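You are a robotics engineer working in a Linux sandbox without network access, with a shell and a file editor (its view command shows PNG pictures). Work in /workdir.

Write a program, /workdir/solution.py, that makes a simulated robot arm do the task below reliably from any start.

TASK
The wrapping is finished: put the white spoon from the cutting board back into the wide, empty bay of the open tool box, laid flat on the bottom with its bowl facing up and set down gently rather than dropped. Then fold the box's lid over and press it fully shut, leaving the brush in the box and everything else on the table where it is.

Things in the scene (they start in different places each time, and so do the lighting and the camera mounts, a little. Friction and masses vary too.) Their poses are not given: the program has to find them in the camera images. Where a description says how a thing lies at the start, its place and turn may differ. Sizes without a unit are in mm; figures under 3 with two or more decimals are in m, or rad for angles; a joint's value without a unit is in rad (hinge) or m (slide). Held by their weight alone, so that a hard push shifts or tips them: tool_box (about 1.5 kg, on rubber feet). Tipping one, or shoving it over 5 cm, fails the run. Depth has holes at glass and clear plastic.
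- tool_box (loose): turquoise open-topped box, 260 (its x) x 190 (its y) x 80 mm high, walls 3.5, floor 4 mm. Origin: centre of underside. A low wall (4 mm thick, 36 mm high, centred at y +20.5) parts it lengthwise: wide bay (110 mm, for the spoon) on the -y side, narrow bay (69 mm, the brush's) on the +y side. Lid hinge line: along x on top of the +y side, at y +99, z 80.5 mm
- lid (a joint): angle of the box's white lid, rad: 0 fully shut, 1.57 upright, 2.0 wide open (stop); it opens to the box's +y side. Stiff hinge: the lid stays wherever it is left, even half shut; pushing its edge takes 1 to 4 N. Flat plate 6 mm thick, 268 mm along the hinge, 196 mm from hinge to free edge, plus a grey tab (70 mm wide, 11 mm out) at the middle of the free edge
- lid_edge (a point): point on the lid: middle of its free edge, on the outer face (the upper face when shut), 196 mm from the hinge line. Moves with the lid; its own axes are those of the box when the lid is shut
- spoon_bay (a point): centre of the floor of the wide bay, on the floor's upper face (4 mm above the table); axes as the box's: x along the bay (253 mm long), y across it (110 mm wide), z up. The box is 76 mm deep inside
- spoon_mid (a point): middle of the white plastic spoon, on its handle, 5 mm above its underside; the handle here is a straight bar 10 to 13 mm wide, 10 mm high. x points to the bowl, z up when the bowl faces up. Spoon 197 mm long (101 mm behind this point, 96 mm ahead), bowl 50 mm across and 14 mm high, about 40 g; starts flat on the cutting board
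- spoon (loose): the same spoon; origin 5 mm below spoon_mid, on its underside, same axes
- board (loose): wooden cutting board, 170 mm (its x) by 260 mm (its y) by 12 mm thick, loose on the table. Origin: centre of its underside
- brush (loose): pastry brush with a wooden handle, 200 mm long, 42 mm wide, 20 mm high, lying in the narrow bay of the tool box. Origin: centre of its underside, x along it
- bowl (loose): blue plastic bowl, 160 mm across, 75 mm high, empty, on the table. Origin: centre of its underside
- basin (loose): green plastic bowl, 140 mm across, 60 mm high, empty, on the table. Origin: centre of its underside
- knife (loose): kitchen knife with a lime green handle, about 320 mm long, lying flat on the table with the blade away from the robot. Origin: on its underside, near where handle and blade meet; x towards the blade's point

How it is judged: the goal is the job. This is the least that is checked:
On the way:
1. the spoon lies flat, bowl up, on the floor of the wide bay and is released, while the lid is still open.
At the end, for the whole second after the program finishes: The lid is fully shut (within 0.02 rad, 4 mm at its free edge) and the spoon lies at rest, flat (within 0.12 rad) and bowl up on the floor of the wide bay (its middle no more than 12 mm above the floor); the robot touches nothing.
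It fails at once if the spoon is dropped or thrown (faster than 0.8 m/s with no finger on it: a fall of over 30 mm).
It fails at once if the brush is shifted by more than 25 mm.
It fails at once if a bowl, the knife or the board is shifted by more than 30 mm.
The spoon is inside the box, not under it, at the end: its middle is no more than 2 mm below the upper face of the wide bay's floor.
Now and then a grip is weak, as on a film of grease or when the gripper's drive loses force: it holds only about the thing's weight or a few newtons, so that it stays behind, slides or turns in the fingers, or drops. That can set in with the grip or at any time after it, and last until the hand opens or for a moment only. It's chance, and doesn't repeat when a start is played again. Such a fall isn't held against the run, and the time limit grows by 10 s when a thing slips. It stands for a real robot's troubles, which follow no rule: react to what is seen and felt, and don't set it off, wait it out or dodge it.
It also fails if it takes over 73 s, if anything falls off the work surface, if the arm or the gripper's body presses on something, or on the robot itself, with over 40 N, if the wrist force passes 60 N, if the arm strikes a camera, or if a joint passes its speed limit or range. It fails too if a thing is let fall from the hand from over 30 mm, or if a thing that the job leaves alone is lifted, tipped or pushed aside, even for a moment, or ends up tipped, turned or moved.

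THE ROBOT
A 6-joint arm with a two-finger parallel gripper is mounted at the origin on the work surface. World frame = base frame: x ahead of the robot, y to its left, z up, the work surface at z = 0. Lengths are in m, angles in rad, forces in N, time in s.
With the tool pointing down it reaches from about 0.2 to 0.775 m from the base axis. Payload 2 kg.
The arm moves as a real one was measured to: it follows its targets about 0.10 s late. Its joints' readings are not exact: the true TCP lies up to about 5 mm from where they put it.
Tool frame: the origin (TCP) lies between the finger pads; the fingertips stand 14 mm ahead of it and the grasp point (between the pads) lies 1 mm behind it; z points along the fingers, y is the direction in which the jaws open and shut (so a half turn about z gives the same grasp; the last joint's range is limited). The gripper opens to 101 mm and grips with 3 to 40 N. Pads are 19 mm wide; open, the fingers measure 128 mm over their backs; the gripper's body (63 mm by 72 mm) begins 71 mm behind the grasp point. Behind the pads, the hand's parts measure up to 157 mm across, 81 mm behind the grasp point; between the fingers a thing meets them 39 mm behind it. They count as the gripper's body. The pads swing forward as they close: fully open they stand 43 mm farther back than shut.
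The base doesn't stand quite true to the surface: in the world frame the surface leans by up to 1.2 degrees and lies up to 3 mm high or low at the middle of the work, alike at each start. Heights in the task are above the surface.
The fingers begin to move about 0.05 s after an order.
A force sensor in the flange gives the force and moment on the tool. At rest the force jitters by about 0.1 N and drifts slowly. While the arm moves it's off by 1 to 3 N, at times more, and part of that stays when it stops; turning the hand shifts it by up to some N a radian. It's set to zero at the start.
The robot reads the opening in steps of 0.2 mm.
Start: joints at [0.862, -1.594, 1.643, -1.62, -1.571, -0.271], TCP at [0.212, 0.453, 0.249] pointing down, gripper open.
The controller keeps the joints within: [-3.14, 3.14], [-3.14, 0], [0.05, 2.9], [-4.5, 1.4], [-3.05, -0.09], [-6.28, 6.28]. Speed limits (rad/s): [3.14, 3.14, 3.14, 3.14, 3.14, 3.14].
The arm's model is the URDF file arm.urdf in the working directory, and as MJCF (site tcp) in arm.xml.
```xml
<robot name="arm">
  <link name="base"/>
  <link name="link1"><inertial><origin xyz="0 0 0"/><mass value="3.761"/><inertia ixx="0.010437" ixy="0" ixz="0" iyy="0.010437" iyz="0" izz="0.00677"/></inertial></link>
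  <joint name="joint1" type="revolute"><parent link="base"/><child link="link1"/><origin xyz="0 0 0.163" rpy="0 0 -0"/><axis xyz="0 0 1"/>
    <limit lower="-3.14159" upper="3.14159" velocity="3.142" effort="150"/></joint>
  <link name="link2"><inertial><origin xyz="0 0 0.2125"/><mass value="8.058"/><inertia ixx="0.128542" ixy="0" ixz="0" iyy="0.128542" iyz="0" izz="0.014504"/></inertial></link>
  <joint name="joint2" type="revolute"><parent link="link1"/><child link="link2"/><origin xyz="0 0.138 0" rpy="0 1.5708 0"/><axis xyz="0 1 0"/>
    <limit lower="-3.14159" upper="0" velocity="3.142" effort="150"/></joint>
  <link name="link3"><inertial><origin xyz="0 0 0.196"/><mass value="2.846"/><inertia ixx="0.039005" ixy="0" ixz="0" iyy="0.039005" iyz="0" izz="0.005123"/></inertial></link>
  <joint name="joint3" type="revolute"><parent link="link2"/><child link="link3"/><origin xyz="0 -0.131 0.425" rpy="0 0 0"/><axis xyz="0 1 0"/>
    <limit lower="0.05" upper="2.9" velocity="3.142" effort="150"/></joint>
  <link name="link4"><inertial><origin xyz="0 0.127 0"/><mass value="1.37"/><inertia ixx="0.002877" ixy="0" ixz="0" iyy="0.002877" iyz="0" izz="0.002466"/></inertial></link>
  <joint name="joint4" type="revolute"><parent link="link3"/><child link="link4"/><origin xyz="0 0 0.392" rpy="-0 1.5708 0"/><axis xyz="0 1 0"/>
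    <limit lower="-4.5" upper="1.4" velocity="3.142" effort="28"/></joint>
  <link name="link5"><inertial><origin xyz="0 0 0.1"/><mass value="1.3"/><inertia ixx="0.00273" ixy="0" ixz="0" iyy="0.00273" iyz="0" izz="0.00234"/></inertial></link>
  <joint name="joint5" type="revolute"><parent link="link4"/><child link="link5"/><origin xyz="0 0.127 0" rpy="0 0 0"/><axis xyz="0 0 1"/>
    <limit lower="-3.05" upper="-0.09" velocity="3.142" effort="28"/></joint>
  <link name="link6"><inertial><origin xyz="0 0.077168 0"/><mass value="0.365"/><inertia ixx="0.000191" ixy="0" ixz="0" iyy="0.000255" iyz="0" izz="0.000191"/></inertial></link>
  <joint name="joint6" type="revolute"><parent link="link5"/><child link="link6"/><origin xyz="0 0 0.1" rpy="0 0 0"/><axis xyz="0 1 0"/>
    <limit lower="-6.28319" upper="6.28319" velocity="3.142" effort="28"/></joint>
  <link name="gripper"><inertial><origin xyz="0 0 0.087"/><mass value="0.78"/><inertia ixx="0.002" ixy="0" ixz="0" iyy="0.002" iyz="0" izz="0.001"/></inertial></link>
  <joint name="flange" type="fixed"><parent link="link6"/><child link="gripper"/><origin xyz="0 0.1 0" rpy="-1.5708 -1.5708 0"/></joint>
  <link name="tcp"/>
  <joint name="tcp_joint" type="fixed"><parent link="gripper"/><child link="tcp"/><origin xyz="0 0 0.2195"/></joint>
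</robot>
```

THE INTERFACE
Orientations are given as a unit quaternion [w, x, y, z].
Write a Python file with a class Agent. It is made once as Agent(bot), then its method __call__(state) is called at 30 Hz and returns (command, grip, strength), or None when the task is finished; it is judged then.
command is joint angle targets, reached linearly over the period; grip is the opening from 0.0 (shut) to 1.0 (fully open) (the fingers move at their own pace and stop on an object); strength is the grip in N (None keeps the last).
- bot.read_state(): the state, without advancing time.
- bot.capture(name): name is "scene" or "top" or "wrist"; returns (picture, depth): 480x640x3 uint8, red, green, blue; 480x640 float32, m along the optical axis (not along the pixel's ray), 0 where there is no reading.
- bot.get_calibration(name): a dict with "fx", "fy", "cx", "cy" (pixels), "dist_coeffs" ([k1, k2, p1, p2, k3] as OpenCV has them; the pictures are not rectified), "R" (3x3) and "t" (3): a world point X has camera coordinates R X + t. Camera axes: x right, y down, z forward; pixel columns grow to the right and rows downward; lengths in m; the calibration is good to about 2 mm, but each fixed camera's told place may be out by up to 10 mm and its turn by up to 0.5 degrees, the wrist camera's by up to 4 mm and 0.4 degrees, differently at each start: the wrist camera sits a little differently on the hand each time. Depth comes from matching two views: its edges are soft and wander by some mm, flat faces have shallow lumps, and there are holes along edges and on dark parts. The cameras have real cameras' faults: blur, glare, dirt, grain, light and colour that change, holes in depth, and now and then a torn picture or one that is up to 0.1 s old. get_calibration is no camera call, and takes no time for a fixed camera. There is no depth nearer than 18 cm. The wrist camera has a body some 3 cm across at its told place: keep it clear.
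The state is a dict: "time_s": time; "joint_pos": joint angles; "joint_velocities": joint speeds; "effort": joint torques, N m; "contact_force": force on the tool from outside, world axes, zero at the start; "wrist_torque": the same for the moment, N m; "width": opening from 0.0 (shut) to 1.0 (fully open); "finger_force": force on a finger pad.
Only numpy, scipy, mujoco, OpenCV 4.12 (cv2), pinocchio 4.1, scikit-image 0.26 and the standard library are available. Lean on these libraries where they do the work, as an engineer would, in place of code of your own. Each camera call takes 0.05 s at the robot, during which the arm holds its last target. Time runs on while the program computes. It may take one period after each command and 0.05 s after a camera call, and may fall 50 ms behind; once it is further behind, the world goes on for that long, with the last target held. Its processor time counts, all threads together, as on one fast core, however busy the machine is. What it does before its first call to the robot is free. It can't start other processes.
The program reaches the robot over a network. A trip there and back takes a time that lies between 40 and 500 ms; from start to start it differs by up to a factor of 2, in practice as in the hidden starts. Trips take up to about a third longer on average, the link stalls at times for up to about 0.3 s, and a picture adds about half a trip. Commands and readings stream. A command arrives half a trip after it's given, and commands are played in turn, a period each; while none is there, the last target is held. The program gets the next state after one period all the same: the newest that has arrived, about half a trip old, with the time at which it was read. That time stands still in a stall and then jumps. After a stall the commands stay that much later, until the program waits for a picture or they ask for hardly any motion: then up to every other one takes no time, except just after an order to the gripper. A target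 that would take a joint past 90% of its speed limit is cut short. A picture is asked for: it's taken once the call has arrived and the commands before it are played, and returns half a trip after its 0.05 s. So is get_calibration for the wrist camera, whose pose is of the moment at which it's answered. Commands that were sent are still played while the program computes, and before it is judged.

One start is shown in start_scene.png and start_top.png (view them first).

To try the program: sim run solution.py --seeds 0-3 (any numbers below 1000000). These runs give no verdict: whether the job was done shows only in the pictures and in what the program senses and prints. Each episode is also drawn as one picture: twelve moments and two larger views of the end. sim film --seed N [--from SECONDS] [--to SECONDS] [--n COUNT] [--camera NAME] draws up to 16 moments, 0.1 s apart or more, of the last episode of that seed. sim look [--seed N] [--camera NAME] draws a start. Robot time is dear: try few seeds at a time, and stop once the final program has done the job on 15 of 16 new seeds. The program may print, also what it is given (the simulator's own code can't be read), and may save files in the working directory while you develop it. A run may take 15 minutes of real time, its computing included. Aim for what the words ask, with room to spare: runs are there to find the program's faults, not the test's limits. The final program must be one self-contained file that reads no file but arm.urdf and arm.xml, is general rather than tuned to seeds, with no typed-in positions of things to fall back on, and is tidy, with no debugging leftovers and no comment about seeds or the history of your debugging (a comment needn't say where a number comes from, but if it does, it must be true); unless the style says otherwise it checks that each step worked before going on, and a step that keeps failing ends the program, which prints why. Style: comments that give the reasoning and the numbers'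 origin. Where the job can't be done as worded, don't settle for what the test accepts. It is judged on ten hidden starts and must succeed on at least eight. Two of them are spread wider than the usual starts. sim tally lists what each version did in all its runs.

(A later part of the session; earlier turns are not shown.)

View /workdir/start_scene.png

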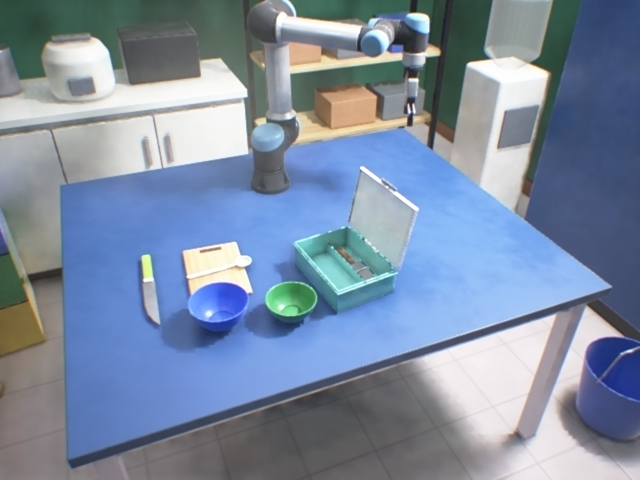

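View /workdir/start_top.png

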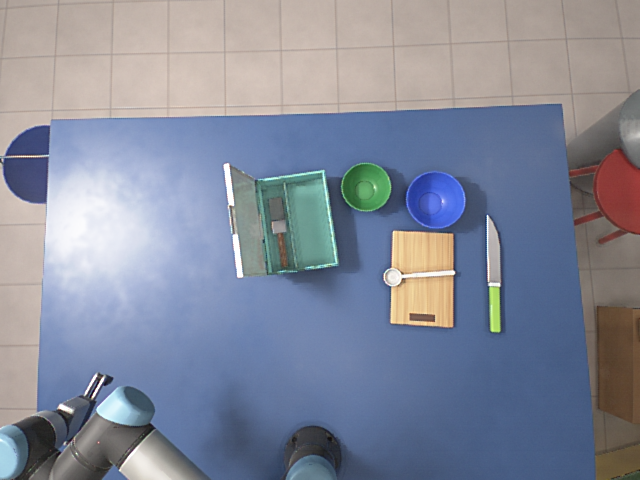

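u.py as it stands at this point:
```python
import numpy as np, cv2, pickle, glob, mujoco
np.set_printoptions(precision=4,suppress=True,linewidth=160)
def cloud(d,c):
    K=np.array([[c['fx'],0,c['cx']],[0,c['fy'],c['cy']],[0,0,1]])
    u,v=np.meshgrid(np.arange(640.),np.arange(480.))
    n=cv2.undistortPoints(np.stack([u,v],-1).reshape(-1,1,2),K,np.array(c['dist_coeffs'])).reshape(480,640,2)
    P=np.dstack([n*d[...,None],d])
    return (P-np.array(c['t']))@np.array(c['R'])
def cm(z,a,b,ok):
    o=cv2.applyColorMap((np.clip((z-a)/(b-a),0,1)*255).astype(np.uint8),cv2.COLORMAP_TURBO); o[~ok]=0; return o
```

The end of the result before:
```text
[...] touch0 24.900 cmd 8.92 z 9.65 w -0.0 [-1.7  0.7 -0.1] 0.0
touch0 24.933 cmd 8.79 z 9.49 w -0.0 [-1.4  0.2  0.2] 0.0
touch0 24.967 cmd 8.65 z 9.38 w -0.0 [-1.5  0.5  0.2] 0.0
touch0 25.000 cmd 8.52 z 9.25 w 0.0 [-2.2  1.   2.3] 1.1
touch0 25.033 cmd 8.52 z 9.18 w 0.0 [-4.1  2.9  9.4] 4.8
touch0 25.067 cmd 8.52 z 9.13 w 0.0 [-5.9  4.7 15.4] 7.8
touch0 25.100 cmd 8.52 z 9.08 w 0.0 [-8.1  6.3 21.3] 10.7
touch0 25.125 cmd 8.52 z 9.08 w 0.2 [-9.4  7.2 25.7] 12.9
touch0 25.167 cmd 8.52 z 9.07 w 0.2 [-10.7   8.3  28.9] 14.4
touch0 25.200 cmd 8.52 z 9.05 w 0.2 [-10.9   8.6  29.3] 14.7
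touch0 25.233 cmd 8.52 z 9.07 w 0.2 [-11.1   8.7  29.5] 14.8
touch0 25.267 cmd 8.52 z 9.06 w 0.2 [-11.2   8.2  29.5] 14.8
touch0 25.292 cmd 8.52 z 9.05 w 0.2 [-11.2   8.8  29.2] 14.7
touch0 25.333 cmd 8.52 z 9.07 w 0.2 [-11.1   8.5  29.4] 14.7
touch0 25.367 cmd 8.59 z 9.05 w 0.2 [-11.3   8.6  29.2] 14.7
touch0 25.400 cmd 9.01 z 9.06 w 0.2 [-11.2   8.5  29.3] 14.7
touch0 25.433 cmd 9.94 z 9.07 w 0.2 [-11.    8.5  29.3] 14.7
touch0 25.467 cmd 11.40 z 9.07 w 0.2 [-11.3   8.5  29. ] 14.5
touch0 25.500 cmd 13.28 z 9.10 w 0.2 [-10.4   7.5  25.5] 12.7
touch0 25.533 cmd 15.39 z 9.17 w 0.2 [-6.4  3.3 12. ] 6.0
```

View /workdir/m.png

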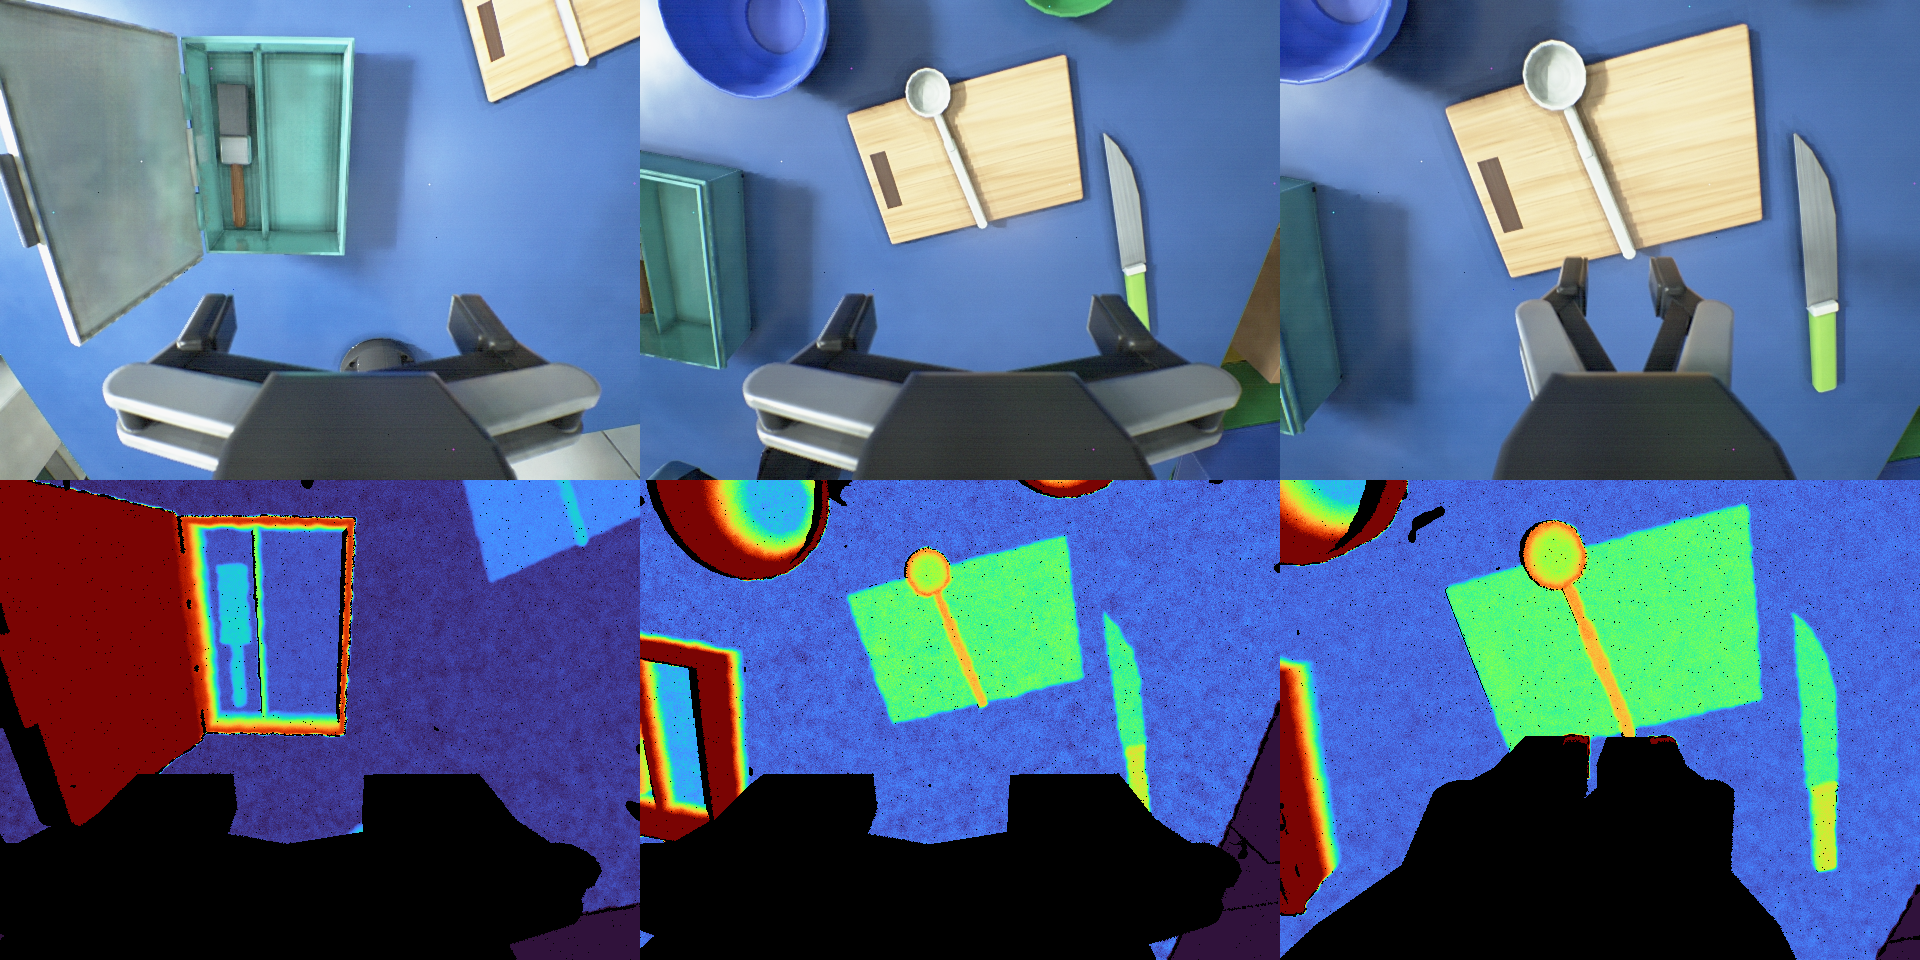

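```bash
cd /workdir; cat > solution.py <<'E'
"""Put the spoon into the wide bay of the tool box, then shut the lid.

The fixed cameras tell roughly where box and board are, the wrist camera
measures box and spoon, and the last millimetres of height are found by touch.
Things are found in depth, since the colour pictures can be washed out to white.
Each step is a generator that yields once per control period.
Units are m, rad, N and s. Sizes are the task's unless a comment says otherwise.
"""
from collections import deque

import cv2
import mujoco
import numpy as np
from scipy import ndimage
from scipy.optimize import least_squares
from scipy.spatial.transform import Rotation

cv2.setNumThreads(1)  # the processor time of all threads is charged

DT = 1 / 30
UP = np.array([0.0, 0.0, 1.0])

# The box, in its own frame.
BOX_HALF = np.array([0.130, 0.095])
BOX_HEIGHT = 0.080
WALL = 0.0035
DIVIDER_Y, DIVIDER_HEIGHT = 0.0205, 0.036
BAY = np.array([0.0, -0.0365, 0.004])  # midway between front wall and divider
BAY_HALF = np.array([0.1265, 0.055])
HINGE = np.array([0.0, 0.099, 0.0805])
LID_WIDTH, LID_REACH, LID_THICK = 0.268, 0.196, 0.006

# The spoon, in its own frame.
SPOON_TAIL, SPOON_NOSE = -0.101, 0.096
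HANDLE_WIDTH, HANDLE_HEIGHT = 0.012, 0.010
BOWL_RADIUS, BOWL_HEIGHT = 0.025, 0.014
BOWL_X = SPOON_NOSE - BOWL_RADIUS

# The hand.
FULL_OPENING = 0.101
TIP_AHEAD = 0.014
PAD_HALF = 0.0095
GRIP_FORCE = 20.0  # fifty times the spoon's weight
TIP_GAP = 0.0015  # tips above the spoon's underside: leaves 8.5 mm of handle on the pads
EMPTY_OPENING = 0.006  # well under the handle's least width

# Heights of the TCP above the table.
OVER_LID = 0.335  # an upright lid's tab is at 0.288; add the tips and 3 cm
SURVEY = 0.26  # the wrist camera then sees 0.34 m of table along its short side
CARRY = 0.13  # the spoon clears the box's rim, and the lower bowls, by 35 mm


class Failure(Exception):
    """The job cannot go on."""


class Setback(Exception):
    """A step went wrong in a way that is worth another try."""


# ---------------------------------------------------------------- geometry

def unit(vector):
    return np.asarray(vector, float) / np.linalg.norm(vector)


def wrap(angle, period=2 * np.pi):
    return (angle + period / 2) % period - period / 2


def turn(yaw):
    return Rotation.from_rotvec(yaw * UP).as_matrix()


class Frame:
    """A pose: turned by yaw about the vertical, then leaned so that its z is `up`."""

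    def __init__(self, origin, yaw=0.0, up=UP):
        self.origin, self.yaw, self.up = np.asarray(origin, float), yaw, unit(up)
        lean = Rotation.from_quat([-self.up[1], self.up[0], 0, 1 + self.up[2]])
        self.axes = lean.as_matrix() @ turn(yaw)

    def world(self, points):
        return np.asarray(points) @ self.axes.T + self.origin

    def local(self, points):
        return (np.asarray(points) - self.origin) @ self.axes

    def shifted(self, x=0.0, y=0.0, z=0.0):
        return Frame(self.world([x, y, z]), self.yaw, self.up)


def tip_reach(opening):
    """How far the fingertips stand ahead of the TCP at this opening.

    The pads swing on an arc. A 55 mm link that stands 3.2 mm off the axis when shut
    matches the stated 43 mm at full opening and the 3.8 mm found by touch at 35 mm.
    """
    link, offset = 0.055, 0.0032
    return (TIP_AHEAD - np.sqrt(link**2 - offset**2)
            + np.sqrt(link**2 - (offset + opening / 2)**2))


class Arm:
    """Kinematics. A hand pose is a Frame at the TCP: z up the wrist, x to the camera."""

    HAND_TO_TOOL = np.diag([1.0, -1.0, -1.0])

    def __init__(self):
        self.model = mujoco.MjModel.from_xml_path("arm.xml")
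        self.data = mujoco.MjData(self.model)

    def forward(self, q):
        self.data.qpos[:] = q
        mujoco.mj_kinematics(self.model, self.data)
        return self.data.site_xpos[0].copy(), self.data.site_xmat[0].reshape(3, 3).copy()

    def inverse(self, hand, q):
        """Newton steps from q, kept short so as to stay on q's branch of solutions."""
        goal = hand.axes @ self.HAND_TO_TOOL
        low, high = self.model.jnt_range.T
        jacobian = np.zeros((6, 6))
        for _ in range(50):
            position, axes = self.forward(q)
            error = np.r_[hand.origin - position, Rotation.from_matrix(goal @ axes.T).as_rotvec()]
            if np.abs(error).max() < 1e-5:
                return q
            mujoco.mj_comPos(self.model, self.data)
            mujoco.mj_jacSite(self.model, self.data, jacobian[:3], jacobian[3:], 0)
            step = np.linalg.lstsq(jacobian, error, rcond=1e-4)[0]
            q = np.clip(q + step * min(1, 0.3 / np.abs(step).max()), low + 0.02, high - 0.02)
        raise Setback(f"the arm cannot reach {hand.origin.round(3)}")

    def without_arm(self, points, q):
        """Drop the points within 0.11 m of the arm's skeleton, which takes in the open hand."""
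        tcp = self.forward(q)[0]
        chain = np.vstack([self.data.xpos, tcp])
        for a, b in zip(chain, chain[1:]):
            share = np.clip((points - a) @ (b - a) / ((b - a) @ (b - a)), 0, 1)
            points = points[np.linalg.norm(points - a - share[:, None] * (b - a), axis=1) > 0.11]
        return points


# -------------------------------------------------------------- perception

def pixel_rays(cal):
    matrix = np.array([[cal["fx"], 0, cal["cx"]], [0, cal["fy"], cal["cy"]], [0, 0, 1]])
    pixels = np.dstack(np.meshgrid(np.arange(640.0), np.arange(480.0))).reshape(-1, 1, 2)
    xy = cv2.undistortPoints(pixels, matrix, np.asarray(cal["dist_coeffs"], float))
    return np.dstack([xy.reshape(480, 640, 2), np.ones((480, 640))])


def thin_out(points, count):
    return points[::max(1, len(points) // count)]


def disc(cells):
    return cv2.getStructuringElement(cv2.MORPH_ELLIPSE, (cells, cells))


class View:
    """One depth picture as points in the frame of the table that it shows.

    Measuring from that table takes the base's lean and the camera's errors out of heights.
    """

    def __init__(self, depth, cal, rays):
        seen = depth > 0.21  # the wrist camera sees its own fingertips at 0.19 m
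        cloud = (rays[seen] * depth[seen, None] - cal["t"]) @ np.asarray(cal["R"])
        # Keep the work area before the robot, without the room's floor and furniture.
        cloud = cloud[(cloud[:, 2] > -0.05) & (cloud[:, 0] > 0)
                      & (np.hypot(cloud[:, 0], cloud[:, 1]) < 1.0)]
        self.table = self.fit_table(thin_out(cloud[cloud[:, 2] < 0.05], 3000))
        self.points = self.table.local(cloud)

    @staticmethod
    def fit_table(points):
        """RANSAC plane; the 4 mm band is a third of the board's thickness."""
        if len(points) < 500:
            raise Setback("the picture shows no table")
        band = 0.004
        design, z = np.c_[points[:, :2], np.ones(len(points))], points[:, 2]
        picks = np.random.default_rng(0).integers(len(points), size=(150, 3))
        planes = (np.linalg.pinv(design[picks]) @ z[picks, None])[..., 0]
        plane = planes[np.minimum(np.abs(planes @ design.T - z), band).sum(1).argmin()]
        for _ in range(3):
            on = np.abs(design @ plane - z) < band
            plane = np.linalg.lstsq(design[on], z[on], rcond=None)[0]
        if np.hypot(*plane[:2]) > 0.05:  # base and camera account for 0.03 rad at most
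            raise Setback("the picture shows no level table")
        return Frame(plane[2] * UP, 0.0, [-plane[0], -plane[1], 1])

    def frame(self, origin, yaw, up=UP):
        """A pose in the table's frame, as a world pose."""
        return Frame(self.table.world(origin), yaw, self.table.axes @ up)


def height_map(points, centre, reach, cell):
    """Highest point in each cell of a square (-1 for none), and the cells' x and y."""
    count = round(2 * reach / cell)
    corner = np.asarray(centre) - reach
    index = np.floor((points[:, :2] - corner) / cell).astype(int)
    inside = ((index >= 0) & (index < count)).all(1)
    height = np.full((count, count), -1.0, np.float32)
    np.maximum.at(height, tuple(index[inside].T), points[inside, 2].astype(np.float32))
    return height, corner + (np.dstack(np.indices(height.shape)) + 0.5) * cell


def rough_board(points):
    """Centre of the board: the only low plateau with room for a 170 mm disc."""
    height, xy = height_map(points, (0, 0), 1.0, 0.008)
    plateau = (height > 0.008) & (height < 0.034)  # board, or board and spoon, with noise
    share = cv2.filter2D(plateau.astype(np.float32), -1, disc(21) / disc(21).sum())
    if share.max() < 0.5:
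        raise Setback("the cutting board is not in sight")
    blobs = ndimage.label(share > 0.85 * share.max())[0]
    return np.r_[xy[blobs == blobs.flat[share.argmax()]].mean(0), 0]


def sheet_distance(points, centre, half):
    return np.linalg.norm(np.maximum(np.abs(points - centre) - half, 0), axis=1)


def box_distance(local, lid_angle):
    """Distance of points in the box's frame from the mid-planes of its walls and lid."""
    (x, y), z = BOX_HALF - WALL / 2, BOX_HEIGHT / 2
    on_lid = (local - HINGE) @ Rotation.from_rotvec([-lid_angle, 0, 0]).as_matrix()
    return np.min([sheet_distance(np.abs(local), [x, 0, z], [0, y, z]),
                   sheet_distance(np.abs(local), [0, y, z], [x, 0, z]),
                   sheet_distance(on_lid, [0, -LID_REACH / 2, LID_THICK / 2],
                                  [LID_WIDTH / 2, LID_REACH / 2, 0])], axis=0)


def fit_box(points, guess, noise):
    """Fit (x, y, yaw, lid angle); also returns the share of the points that this explains."""
    def residual(pose):
        return box_distance((points - [pose[0], pose[1], 0]) @ turn(pose[2]), pose[3])

    fit = least_squares(residual, guess, loss="cauchy", f_scale=noise,
                        x_scale=[0.01, 0.01, 0.05, 0.05], max_nfev=30)
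    return fit.x, np.mean(fit.fun < 2 * noise)


def rough_box(points):
    """The box from the fixed cameras: its open lid is the only thing over 0.11 m high."""
    tall = points[points[:, 2] > 0.11, :2]
    if len(tall) < 100:
        raise Setback("no open lid is in sight")
    tall = tall[np.linalg.norm(tall - np.median(tall, 0), axis=1) < 0.2]
    middle = tall.mean(0)
    along = np.linalg.eigh(np.cov(tall.T))[1][:, 1]
    near = thin_out(points[np.linalg.norm(points[:, :2] - middle, axis=1) < 0.3], 800)
    # The lid gives the hinge's direction, but not on which side of it the box stands.
    fits = [fit_box(near, [*(middle - 0.12 * turn(yaw)[:2, 1]), wrap(yaw), 1.8], 0.008)
            for yaw in np.arctan2(along[1], along[0]) + np.array([0, np.pi])]
    pose, share = max(fits, key=lambda fit: fit[1])
    if share < 0.6:
        raise Setback("nothing in sight has the box's shape")
    return Frame([pose[0], pose[1], 0], pose[2]), pose[3]


def refine_box(view, box, lid_angle):
    """The box and its lid's angle from a wrist view, starting from an earlier estimate."""
    origin = view.table.local(box.origin)
    local = (view.points - [origin[0], origin[1], 0]) @ turn(box.yaw)
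    near = ((np.abs(local[:, 0]) < 0.16) & (local[:, 1] > -0.125) & (local[:, 1] < 0.23)
            & (local[:, 2] > DIVIDER_HEIGHT + 0.008))
    low = local[:, 2] < BOX_HEIGHT
    walls, lid = view.points[near & low], view.points[near & ~low]
    if min(len(walls), len(lid)) < 200:
        raise Setback("the wrist camera does not see the box")
    # The lid is nearer and fills more pixels, so it is thinned out by itself.
    pose, share = fit_box(np.vstack([thin_out(walls, 900), thin_out(lid, 500)]),
                          [origin[0], origin[1], box.yaw, lid_angle], 0.003)
    if share < 0.6:
        raise Setback("the wrist view does not match the box")
    return view.frame([pose[0], pose[1], 0], pose[2]), pose[3]


def lid_slope(view, box):
    """The lid's angle from the slope of its face against the table in the same view."""
    origin = view.table.local(box.origin)
    local = (view.points - [origin[0], origin[1], 0]) @ turn(box.yaw) - HINGE
    radius = np.hypot(local[:, 1], local[:, 2])
    # Stay 2 cm inside the lid's outline, clear of the walls and of soft depth edges.
    face = local[(np.abs(local[:, 0]) < 0.11) & (radius > 0.03) & (radius < 0.17)
                 & (local[:, 2] > -0.005), 1:]
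    if len(face) < 1000:
        raise Setback("the wrist camera does not see the lid")
    line = cv2.fitLine(face.astype(np.float32), cv2.DIST_HUBER, 0.002, 1e-5, 1e-4).ravel()
    dy, dz = line[:2] * np.sign(line[:2] @ line[2:])
    return float(np.arctan2(dz, -dy))


def spoon_parts(xy):
    """For points in the spoon's plan: (on, beside) masks of the handle and of the bowl's rim.

    The gaps between on and beside allow for soft depth edges and a coarse search.
    """
    x, y = xy[..., 0], np.abs(xy[..., 1])
    radius = np.hypot(x - BOWL_X, y)
    shaft = (x > SPOON_TAIL + 0.003) & (x < BOWL_X - BOWL_RADIUS - 0.008)
    neck = (x < BOWL_X) & (y < 0.012)
    return ((shaft & (y < 0.004), shaft & (y > 0.011) & (y < 0.018)),
            ((radius > 0.018) & (radius < 0.024), (radius > 0.029) & (radius < 0.036) & ~neck))


def match_spoon(raised, cell):
    """Best (score, cell index, yaw) of the spoon's outline in a map of raised cells.

    The score, at most 1, is that of the worse part, so that neither a knife (no ring)
    nor a bowl (no thin bar) can pass.
    """
    half = round(0.11 / cell)
    offsets = (np.dstack(np.indices((2 * half + 1,) * 2)) - half) * cell
    matches = []
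    for yaw in np.radians(np.arange(0, 360, 5)):
        score = np.minimum(*[cv2.filter2D(raised, -1, on / on.sum() - beside / beside.sum(),
                                          borderType=cv2.BORDER_CONSTANT)
                             for on, beside in spoon_parts(offsets @ turn(yaw)[:2, :2])])
        matches.append((score.max(), np.unravel_index(score.argmax(), score.shape), yaw))
    return max(matches)


class Spoon:
    """The spoon as a wrist view shows it, wherever it lies within 0.24 m of `near`."""

    CELL = 0.002  # a pixel covers 1.3 mm from the survey height

    def __init__(self, view, near, box, lid_angle):
        points = view.points[view.points[:, 2] < 0.13]
        local = box.local(view.table.world(points))
        local[:, 2] = points[:, 2]
        # The box's thin walls would look like handles, so they are left out.
        wall = np.zeros(len(points), bool)
        close = (np.abs(local[:, :2]) < BOX_HALF + 0.04).all(1) & (local[:, 2] > 0.008)
        divider = sheet_distance(local[close], [0, DIVIDER_Y, 0], [BOX_HALF[0], 0, 0.032])
        wall[close] = np.minimum(box_distance(local[close], lid_angle), divider) < 0.008
        height, xy = height_map(points[~wall], near[:2], 0.24, self.CELL)
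        nearest = ndimage.distance_transform_edt(height < -0.5, return_distances=False,
                                                 return_indices=True)
        height = cv2.medianBlur(height[tuple(nearest)], 3)
        # An opening with a disc wider than the spoon's bowl leaves what the spoon lies on.
        ground = cv2.morphologyEx(height, cv2.MORPH_OPEN, disc(33))
        raised = height - ground > 0.55 * HANDLE_HEIGHT
        self.score, index, yaw = match_spoon(raised.astype(np.float32), self.CELL)
        if self.score < 0.5:
            raise Setback("the spoon is not in sight")

        # A line through the handle's cells refines the 5 degree search and gives the slope.
        x, y = np.moveaxis((xy - xy[index]) @ turn(yaw)[:2, :2], -1, 0)
        handle = raised & (x > -0.09) & (x < 0.035) & (np.abs(y) < 0.012)
        skew, aside = np.polyfit(x[handle], y[handle], 1)
        ridge = handle & (np.abs(y - aside - skew * x) < 0.003)
        self.slope, top = np.polyfit(x[ridge], height[ridge], 1)
        level = height - self.slope * x
        radius = np.hypot(x - BOWL_X, y)
        hollow = (np.median(level[(radius > 0.018) & (radius < 0.024)])
                  - np.median(level[radius < 0.009]))
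        self.bowl_up = hollow > 0.002
        self.ground_gap = top - HANDLE_HEIGHT - ground[index]  # air under its middle
        self.flat = abs(self.slope) < 0.05 and self.ground_gap < 0.004

        origin = [*(xy[index] + aside * turn(yaw)[:2, 1]), top - HANDLE_HEIGHT]
        yaw += np.arctan(skew)
        up = UP if self.flat else turn(yaw) @ [-self.slope, 0, 1]
        self.frame = view.frame(origin, yaw, up)
        self.height = origin[2]
        self.surroundings = self.frame.local(view.table.world(view.points))

    def lies_in_bay(self, box):
        ends = box.local(self.frame.world([[SPOON_TAIL + 0.01, 0, 0], [BOWL_X, 0, 0]]))
        return (self.flat and self.bowl_up and self.height < BAY[2] + 0.005
                and (np.abs(ends - BAY)[:, :2] < BAY_HALF + 0.005).all())

    def choose_grasp(self):
        """(place along the handle, opening): nearest the middle, where the hand has room."""
        x, y, z = self.surroundings[self.surroundings[:, 2] > BOWL_HEIGHT + 0.003].T
        for along in (0.008, -0.01, 0.025, -0.03, -0.05):
            for opening in (0.040, 0.028):
                dx, dy = np.abs(x - along), np.abs(y) - opening / 2
                # The stated widths of the open hand put the fingers' backs 13.5 mm and
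                # their links 28 mm outside the pads; 4 mm are added for errors.
                fingers = (dx < PAD_HALF + 0.004) & (dy < 0.0175)
                links = (dx < 0.02) & (dy < 0.032) & (z > 0.03)
                body = (dx < 0.04) & (np.abs(y) < 0.04) & (z > 0.08)
                camera = (np.hypot(x - along - 0.087, y) < 0.03) & (z > 0.15)
                if np.count_nonzero(fingers | links | body | camera) < 15:
                    return along, opening
        raise Failure("the spoon lies where the hand has no room to grasp it")


def bowl_in_hand(picture, cal, hand):
    """Find the held spoon's bowl in the wrist picture, too near for depth.

    Between flat pads the spoon can only slide along itself or pitch, so those poses are
    tried, and the one wins whose rim is whiter inside than outside all the way round.
    Returns (score of at most 1, distance from pads to bowl, pitch with the bowl down).
    """
    white = cv2.GaussianBlur(picture.min(2).astype(np.float32), (0, 0), 1.2)
    grid = np.meshgrid(np.arange(0.035, 0.125, 0.0015), np.arange(-0.006, 0.0061, 0.0015),
                       np.arange(-0.5, 0.71, 0.05))
    reach, aside, pitch = (g.reshape(-1, 1).astype(np.float32) for g in grid)
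    around = np.linspace(-2.6, 2.6, 28)  # leaves out the neck
    to_camera, shift = cal["R"] @ hand.axes, cal["R"] @ hand.origin + cal["t"]
    rise = BOWL_HEIGHT - HANDLE_HEIGHT / 2
    pivot = TIP_GAP + HANDLE_HEIGHT / 2 - tip_reach(HANDLE_WIDTH)

    def ring(radius):
        x = reach + radius * np.cos(around)
        seen = np.dstack([x * np.cos(pitch) + rise * np.sin(pitch),
                          aside + radius * np.sin(around),
                          pivot - x * np.sin(pitch) + rise * np.cos(pitch)]) @ to_camera.T + shift
        pixels = seen[..., :2] / seen[..., 2:] * [cal["fx"], cal["fy"]] + [cal["cx"], cal["cy"]]
        return cv2.remap(white, pixels.astype(np.float32), None, cv2.INTER_LINEAR,
                         borderMode=cv2.BORDER_REPLICATE)

    # The tanh keeps a few strong edges from outvoting a complete faint one.
    score = np.tanh((ring(BOWL_RADIUS - 0.001) - ring(BOWL_RADIUS + 0.001)) / 25).mean(1)
    best = score.argmax()
    return float(score[best]), float(reach[best, 0]), float(pitch[best, 0])


# ------------------------------------------------------------------ motion

class Robot:
    """Guarded motions of the hand, and pictures."""

    def __init__(self, bot):
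        self.bot, self.arm = bot, Arm()
        self.rays = {}
        self.state = bot.read_state()
        self.q = np.array(self.state["joint_pos"])
        position, axes = self.arm.forward(self.q)
        self.hand = Frame(position, np.arctan2(axes[1, 0], axes[0, 0]), -axes[:, 2])
        self.opening = FULL_OPENING
        self.holding = False

    def position(self):
        return self.arm.forward(self.state["joint_pos"])[0]

    def force(self):
        return np.asarray(self.state["contact_force"])

    def width(self):
        return self.state["width"] * FULL_OPENING

    def aim(self, hand):
        """Command a pose for one period, and keep feeling for the spoon."""
        self.q, self.hand = self.arm.inverse(hand, self.q), hand
        yield
        if self.holding and self.width() < EMPTY_OPENING:
            self.holding = False
            raise Setback("the spoon slipped out of the fingers")

    def wait(self, seconds):
        for _ in range(round(seconds / DT)):
            yield from self.aim(self.hand)

    def settle(self):
        """Wait until the readings show the arm at its target (0.5 mrad is about 0.3 mm)."""
        for _ in range(round(1.5 / DT)):
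            if np.abs(self.state["joint_pos"] - self.q).max() < 0.0005:
                return
            yield from self.aim(self.hand)

    def follow(self, path, seconds, force_limit=15.0):
        """Run along path(0..1) with least jerk; back off along it if something resists.

        The default limit is well over the few newtons that motion alone puts on the sensor.
        """
        free = self.force()
        trail = deque([self.hand], maxlen=12)  # 0.4 s: longer than a touch takes to be felt
        for t in np.linspace(0, 1, round(seconds / DT) + 1)[1:]:
            yield from self.aim(path(t**3 * (10 - 15 * t + 6 * t**2)))
            if np.linalg.norm(self.force() - free) > force_limit:
                for hand in list(trail)[::3][::-1]:
                    yield from self.aim(hand)
                yield from self.settle()
                raise Setback("the hand met something on its way")
            trail.append(self.hand)

    def move(self, goal, speed=0.4, force_limit=15.0):
        """Go straight to a pose at this peak speed, turning at 2 rad/s at most."""
        start = self.hand
        self.arm.inverse(goal, self.q)  # refuse a goal out of reach before setting off
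        distance = np.linalg.norm(goal.origin - start.origin)
        angle = abs(goal.yaw - start.yaw) + np.linalg.norm(goal.up - start.up)
        # A least-jerk move peaks at 1.875 d/T in speed and 5.77 d/T^2 in acceleration.
        seconds = max(1.875 * distance / speed, 1.875 * angle / 2.0,
                      np.sqrt(5.77 * distance / 1.2), 0.2)
        yield from self.follow(lambda s: Frame(start.origin + s * (goal.origin - start.origin),
                                               start.yaw + s * (goal.yaw - start.yaw),
                                               start.up + s * (goal.up - start.up)),
                               seconds, force_limit)

    def rise(self, height, speed=0.4):
        """Go straight up to at least this height. Leaving a contact is no cause to stop."""
        x, y, z = self.hand.origin
        if z < height - 0.01:
            yield from self.move(Frame([x, y, height], self.hand.yaw, self.hand.up), speed, 35.0)

    def touch(self, travel, force):
        """Creep along the fingers until the force has risen by this much; stay at the contact.

        A rigid contact was measured at 36 N per mm of command. The command never leads the
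        last reading by more than 0.6 mm, which bounds the force even while the link stalls.
        """
        yield from self.settle()
        start, depth = self.hand, 0.0
        free = deque([self.force() @ start.up], maxlen=45)  # its median follows the drift
        for _ in range(round(travel / 0.001 / DT)):  # gives up if slower than 1 mm/s
            reached = -start.local(self.position())[2]
            pushing = self.force() @ start.up
            if pushing - np.median(free) > force:
                yield from self.aim(start.shifted(z=-reached))
                return
            if reached > travel:
                break
            free.append(pushing)
            depth = min(depth + 0.004 * DT, reached + 0.0006)
            yield from self.aim(start.shifted(z=-depth))
        raise Setback("the hand felt nothing where a surface should be")

    def set_fingers(self, opening):
        """Order an opening and wait until the fingers are there or have stopped on something."""
        self.opening = opening
        first, readings = self.width(), {}
        for _ in range(round(2.5 / DT)):
            yield from self.aim(self.hand)
            readings[self.state["time_s"]] = self.width()  # a stall repeats one reading
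            recent = list(readings.values())[-6:]
            stopped = np.ptp(recent) < 0.0003 and abs(recent[-1] - first) > 0.003
            if stopped or abs(recent[-1] - opening) < 0.001:
                return
        raise Setback("the fingers do not move as ordered")

    def nearest_yaw(self, yaw, period=2 * np.pi):
        """The equivalent yaw that needs the least turn and keeps the last joint in range."""
        yaw = self.hand.yaw + wrap(yaw - self.hand.yaw, period)
        return yaw - period * np.sign(yaw) if abs(yaw) > 4.8 else yaw

    def capture(self, camera):
        if camera == "wrist":
            yield from self.settle()
            yield from self.wait(0.1)  # a picture may be this old
        picture, depth = self.bot.capture(camera)
        return picture, depth, self.bot.get_calibration(camera)

    def view(self, camera):
        _, depth, cal = yield from self.capture(camera)
        if camera not in self.rays:
            self.rays[camera] = pixel_rays(cal)
        return View(depth, cal, self.rays[camera])


# ----------------------------------------------------------------- the job

class Agent:
    def __init__(self, bot):
        self.robot = Robot(bot)
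        self.box = self.lid_angle = None
        self.spoon_near = None  # where to look for the spoon
        self.height_error = None  # felt height less seen height, once something was touched
        self.steps = self.run()

    def __call__(self, state):
        self.robot.state = state
        try:
            next(self.steps)
        except StopIteration:
            return None
        except Failure as reason:
            print(f"Stopped: {reason}")
            return None
        return self.robot.q, self.robot.opening / FULL_OPENING, GRIP_FORCE

    def run(self):
        yield from self.insist("finding box and board", self.survey, 3)
        yield from self.insist("measuring the box", self.measure_box, 3)
        yield from self.insist("putting the spoon away", self.stow_spoon, 4)
        yield from self.insist("measuring the box", self.measure_box, 3)
        yield from self.insist("shutting the lid", self.shut_lid, 3)
        print("Done: the spoon lies in the wide bay and the lid is shut.")

    @staticmethod
    def insist(name, step, tries):
        for _ in range(tries):
            try:
                return (yield from step())
            except Setback as reason:
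                print(f"Setback while {name}: {reason}")
        raise Failure(f"{name} failed {tries} times")

    def survey(self):
        """Both fixed cameras are used for the box, as either may see the lid edge-on."""
        robot = self.robot
        top = yield from robot.view("top")
        scene = yield from robot.view("scene")
        points = np.vstack([top.points, scene.points])
        points = points[(points[:, 2] > DIVIDER_HEIGHT + 0.01) & (points[:, 2] < 0.30)]
        self.box, self.lid_angle = rough_box(robot.arm.without_arm(points, robot.q))
        self.spoon_near = rough_board(top.points)

    def measure_box(self):
        """Look from above the wide bay, which shows all four walls and the lid's inner face."""
        robot = self.robot
        yield from robot.rise(OVER_LID)
        yaw = robot.nearest_yaw(self.box.yaw, np.pi)
        yield from robot.move(Frame(self.box.world([0, -0.05, OVER_LID]), yaw), 0.5)
        view = yield from robot.view("wrist")
        self.box, self.lid_angle = refine_box(view, self.box, self.lid_angle)

    # The spoon

    def stow_spoon(self):
        """Every try begins with a look, so it copes with wherever a slip left the spoon."""
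        spoon = yield from self.find_spoon()
        if spoon.lies_in_bay(self.box):
            return
        if not spoon.bowl_up:
            raise Failure("the spoon lies bowl down, and the program cannot turn it over")
        try:
            along = yield from self.pick(spoon)
            yield from self.place(along)
        finally:
            self.spoon_near = self.robot.position()
        spoon = yield from self.find_spoon()
        if not spoon.lies_in_bay(self.box):
            raise Setback("the spoon does not lie flat in the wide bay")

    def find_spoon(self):
        robot, box = self.robot, self.box
        if robot.holding:
            raise Failure("the spoon could not be set down, and must not be let fall")
        yield from robot.rise(CARRY)
        robot.opening = FULL_OPENING  # open fingers hide the least
        yaw = robot.nearest_yaw(box.yaw, np.pi)
        x, y, _ = box.local(self.spoon_near)
        for step in (0.0, -0.09, 0.09):  # the view is short only along the box's x
            try:
                # Coming no nearer than the wide bay keeps the open hand off the lid.
                yield from robot.move(Frame(box.world([x + step, min(y, BAY[1]), SURVEY]), yaw))
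                view = yield from robot.view("wrist")
                spoon = Spoon(view, box.world([x + step, y, 0]), box, self.lid_angle)
            except Setback as reason:
                print(f"Looking again: {reason}")
            else:
                self.spoon_near = spoon.frame.origin
                return spoon
        raise Setback("the spoon was not found")

    def pick(self, spoon):
        """Grasp the handle with the bowl on the camera's side, lift, and check the hold."""
        robot = self.robot
        along, opening = spoon.choose_grasp()
        robot.opening = opening
        # In this pose the open tips are level with the spoon's underside, as it was seen.
        level = Frame(spoon.frame.world([along, 0, tip_reach(opening)]),
                      robot.nearest_yaw(spoon.frame.yaw), spoon.frame.up)
        yield from robot.move(level.shifted(z=0.10))
        if spoon.flat:
            # Camera and joints may be out by 9 mm together, as much as the handle is high,
            # so the tips feel for the surface on both sides of it.
            clearance = 0.011 if self.height_error is None else self.height_error + 0.005
            yield from robot.move(level.shifted(z=clearance), 0.15)
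            yield from robot.touch(0.024, 2.5)
            self.height_error = level.local(robot.hand.origin)[2]
        swing = tip_reach(HANDLE_WIDTH) - tip_reach(opening)
        grasp = level.shifted(z=(self.height_error or 0.0) + swing + TIP_GAP)
        yield from robot.move(grasp, 0.08)
        yield from robot.settle()
        try:
            yield from robot.set_fingers(0.0)
            if not EMPTY_OPENING < robot.width() < HANDLE_WIDTH + 0.005:
                raise Setback(f"the fingers shut to {robot.width() * 1000:.0f} mm, off the handle")
            robot.holding = True
            lying = yield from self.look_in_hand()
            yield from robot.rise(max(CARRY, grasp.origin[2] + 0.08), 0.2)
            lifted = yield from self.look_in_hand()
            # At 0.25 rad an end hangs 25 mm low and would barely clear the box's rim.
            if lying[0] > 0.5 and (lifted[0] < 0.5 * lying[0] or abs(lifted[2] - lying[2]) > 0.25):
                yield from self.set_down(grasp)
                raise Setback("the spoon turned in the fingers")
        except Setback:
            if not robot.holding:
                yield from robot.set_fingers(opening)
            raise
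        return along

    def look_in_hand(self):
        picture, _, cal = yield from self.robot.capture("wrist")
        return bowl_in_hand(picture, cal, self.robot.hand)

    def place(self, along):
        """Centre the spoon in the bay, which leaves 28 mm at each end and 30 mm at each side."""
        robot, box = self.robot, self.box
        yaw = robot.nearest_yaw(box.yaw, np.pi)
        height = tip_reach(HANDLE_WIDTH) + TIP_GAP + (self.height_error or 0.0)
        centred = Frame(box.world(BAY + height * UP), yaw, box.up)
        yield from robot.move(centred.shifted(x=along, z=CARRY - BAY[2] - TIP_AHEAD), 0.35)
        score, reach, _ = yield from self.look_in_hand()
        if score > 0.5:  # allow for any sliding on the way
            along = BOWL_X - reach
            yield from robot.move(centred.shifted(x=along, z=CARRY - BAY[2] - TIP_AHEAD))
        yield from self.set_down(centred.shifted(x=along))

    def set_down(self, resting):
        """Lower the spoon until it is felt to rest, and only then let go.

        A pitched spoon is levelled by the surface, as the pads resist turning only weakly.
        """
        robot = self.robot
        yield from robot.move(resting.shifted(z=0.008), 0.12, 8.0)
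        yield from robot.touch(0.016, 3.0)
        yield from robot.wait(0.15)
        robot.holding = False
        yield from robot.set_fingers(0.030)  # the hand is then 86 mm wide in a 110 mm bay

    # The lid

    def lid_pose(self, angle, gap=0.0):
        """The pose in which the shut fingertips stand `gap` off the lid's outer face."""
        box = self.box
        near_end = -np.sign(box.axes[:, 0] @ box.origin)
        outward = np.array([0, -np.cos(angle), np.sin(angle)])
        normal = np.array([0, np.sin(angle), np.cos(angle)])
        # Push near the free edge, where it takes least force, and beside the tab. The tips
        # creep towards the hinge, so that their friction holds the box down, not up.
        radius = 0.160 + 0.010 * angle
        contact = HINGE + [0.065 * near_end, 0, self.height_error or 0.0]
        contact = contact + radius * outward + (LID_THICK + gap) * normal
        # The hand leans back farther than the lid can (0.50 against 0.43 rad at the stop), so
        # that only its tips touch, and towards the robot, for reach. It ends upright.
        up = box.axes @ [0.22 * angle * near_end, 0.27 * angle, 1]
        hand = Frame(box.world(contact), box.yaw + np.pi / 2, up)
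        return hand.shifted(x=PAD_HALF, z=TIP_AHEAD)

    def shut_lid(self):
        robot, box = self.robot, self.box
        try:
            yield from self.fold_lid()
        except Setback as reason:
            print(f"Looking at the lid: {reason}")
        yield from robot.move(robot.hand.shifted(x=0.005, z=0.04), force_limit=35.0)
        height = SURVEY if robot.hand.origin[2] < 0.18 else OVER_LID
        yield from robot.rise(height)
        yield from robot.move(Frame(box.world([0, -0.03, height]), robot.hand.yaw))
        self.lid_angle = lid_slope((yield from robot.view("wrist")), box)
        if self.lid_angle > 0.012:  # the task allows 0.02
            raise Setback(f"the lid stands open by {self.lid_angle:.3f} rad")

    def fold_lid(self):
        """Come down behind the lid, lead it round its hinge, and press it home by feel."""
        robot = self.robot
        robot.opening = 0.0
        almost = 0.045  # 7 mm short of shut at the tips
        start = max(self.lid_angle, almost)
        behind = self.lid_pose(start, 0.03)
        above = behind.shifted(z=(OVER_LID - behind.origin[2]) / behind.up[2])
        yield from robot.move(above, 0.5)
        yield from robot.move(behind, 0.25)
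        yield from robot.move(self.lid_pose(start), 0.06)
        yield from robot.follow(lambda s: self.lid_pose(start + s * (almost - start)),
                                0.5 + 2.2 * (start - almost))
        yield from robot.touch(0.016, 8.0)  # well over the hinge's 5 N at this radius
        yield from robot.wait(0.3)
E
cat > mkdbg.sh <<'E'
cat solution.py dbg_tail.py > dbg.py
E
cat > dbg_tail.py <<'E'

import pickle, time, os
np.set_printoptions(precision=4, suppress=True, linewidth=160)
_A=Agent
G={}
def T(): return '%.1f'%G['a'].robot.state['time_s']
def wrapf(name,fmt):
    f=globals()[name]
    def g(*a,**k):
        r=f(*a,**k); print(T(),name,fmt(r)); return r
    globals()[name]=g
wrapf('refine_box',lambda r:(r[0].origin,round(float(r[0].yaw),3),round(float(r[1]),3)))
wrapf('lid_slope',lambda r:round(r,4))
wrapf('bowl_in_hand',lambda r:np.array(r))
wrapf('Spoon',lambda s:'sc %.2f %s yaw %.2f slope %.3f gap %.4f h %.4f up %s inbox %s'%(s.score,s.frame.origin,s.frame.yaw,s.slope,s.ground_gap,s.height,s.bowl_up,G['a'].box.local(s.frame.origin)-BAY))
_t=Robot.touch
def touch(s,tr,f):
    z=s.hand.origin[2]
    yield from _t(s,tr,f)
    print(T(),'touch after %.1f mm'%((z-s.hand.origin[2])*1e3))
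Robot.touch=touch
_c=Robot.capture
def capture(s,n):
    r=yield from _c(s,n)
    a=G['a'];pickle.dump(('pic',n,r,s.state,s.hand.__dict__,a.box and a.box.__dict__,a.lid_angle,a.spoon_near),a.f);a.f.flush()
    return r
Robot.capture=capture
class Agent(_A):
    def __init__(s,bot):
        G['a']=s;n='data/r_%d.pkl'%int(time.time()*1e4%1e10);s.f=open(n,'wb');print(n);super().__init__(bot)
    def __call__(s,st):
        r=super().__call__(st)
        g=s.steps;names=[]
        while g is not None: names.append(g.gi_code.co_name);g=g.gi_yieldfrom
        pickle.dump(('st',st,s.robot.hand.origin,s.robot.holding,names),s.f);s.f.flush()
        return r
E
sh mkdbg.sh; python3 -c "
from u import *; from solution import *; import time
pics,log=pickle.load(open(glob.glob('data/p1*')[0],'rb'))
V=[View(d,c,pixel_rays(c)) for n,im,d,c,st in pics[:5]]
t=time.process_time()
b,l=refine_box(V[2],Frame([.4225,.0988,0],-.188),1.887);print(b.origin,b.yaw,l,lid_slope(V[2],b),time.process_time()-t)
for v in V[2:5]:
  t=time.process_time()
  try: s=Spoon(v,np.array([.558,-.307,0]) if v is not V[2] else b.origin,b,l);print(s.score,s.frame.origin,s.frame.yaw,s.slope,s.ground_gap,s.height,s.bowl_up,s.choose_grasp(),time.process_time()-t)
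  except Setback as e: print(e)
P=b.local(V[2].table.world(V[2].points));im=np.zeros((960,1200,3),np.uint8)
for m,col in((np.abs(P[:,0])<.02,(0,255,0)),(np.abs(P[:,0]+.07)<.02,(0,0,255))):
  for p in P[m]:
    u,v=int((p[1]+.15)*3000),int(930-p[2]*3000)
    if 0<=u<1200 and 0<=v<960: im[v,u]=col
f=lambda p:(int((p[1]+.15)*3000),int(930-p[2]*3000))
cv2.line(im,f(HINGE),f(HINGE+.196*np.array([0,-np.cos(l),np.sin(l)])),(255,255,255))
for y in(-.0915,.0915,.0205):cv2.line(im,f([0,y,0]),f([0,y,.08]),(255,155,0))
cv2.imwrite('m.png',im)
# reach check
class B:
  def read_state(s): return pics[0][4]
a=Agent(B())
for x,y,yaw,th in [(.62,.25,-.3,2),(.65,.28,-.35,2),(.65,.28,.35,2),(.38,.05,.35,2),(.38,.25,.35,2),(.38,.05,-.35,1.55)]:
  a.box=Frame([x,y,0],yaw);be=a.lid_pose(th,.03);ab=be.shifted(z=(OVER_LID-be.origin[2])/be.up[2])
  for h in (ab,be,a.lid_pose(1),a.lid_pose(0)):
    try: print(x,y,yaw,a.robot.arm.inverse(h,a.robot.q))
    except Setback as e: print(x,y,yaw,e)
"
```

View /workdir/m.png

```text
[0.432  0.0954 0.0029] -0.2042921731359902 1.8733863379320588 1.8850255012512207 0.11521475299999984
Traceback (most recent call last):
  File "<string>", line 9, in <module>
    try: s=Spoon(v,np.array([.558,-.307,0]) if v is not V[2] else b.origin,b,l);print(s.score,s.frame.origin,s.frame.yaw,s.slope,s.ground_gap,s.height,s.bowl_up,s.choose_grasp(),time.process_time()-t)
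                                                                                                                                                                 ~~~~~~~~~~~~~~^^
  File "/workdir/solution.py", line 390, in choose_grasp
    raise Failure("the spoon lies where the hand has no room to grasp it")
solution.Failure: the spoon lies where the hand has no room to grasp it
```

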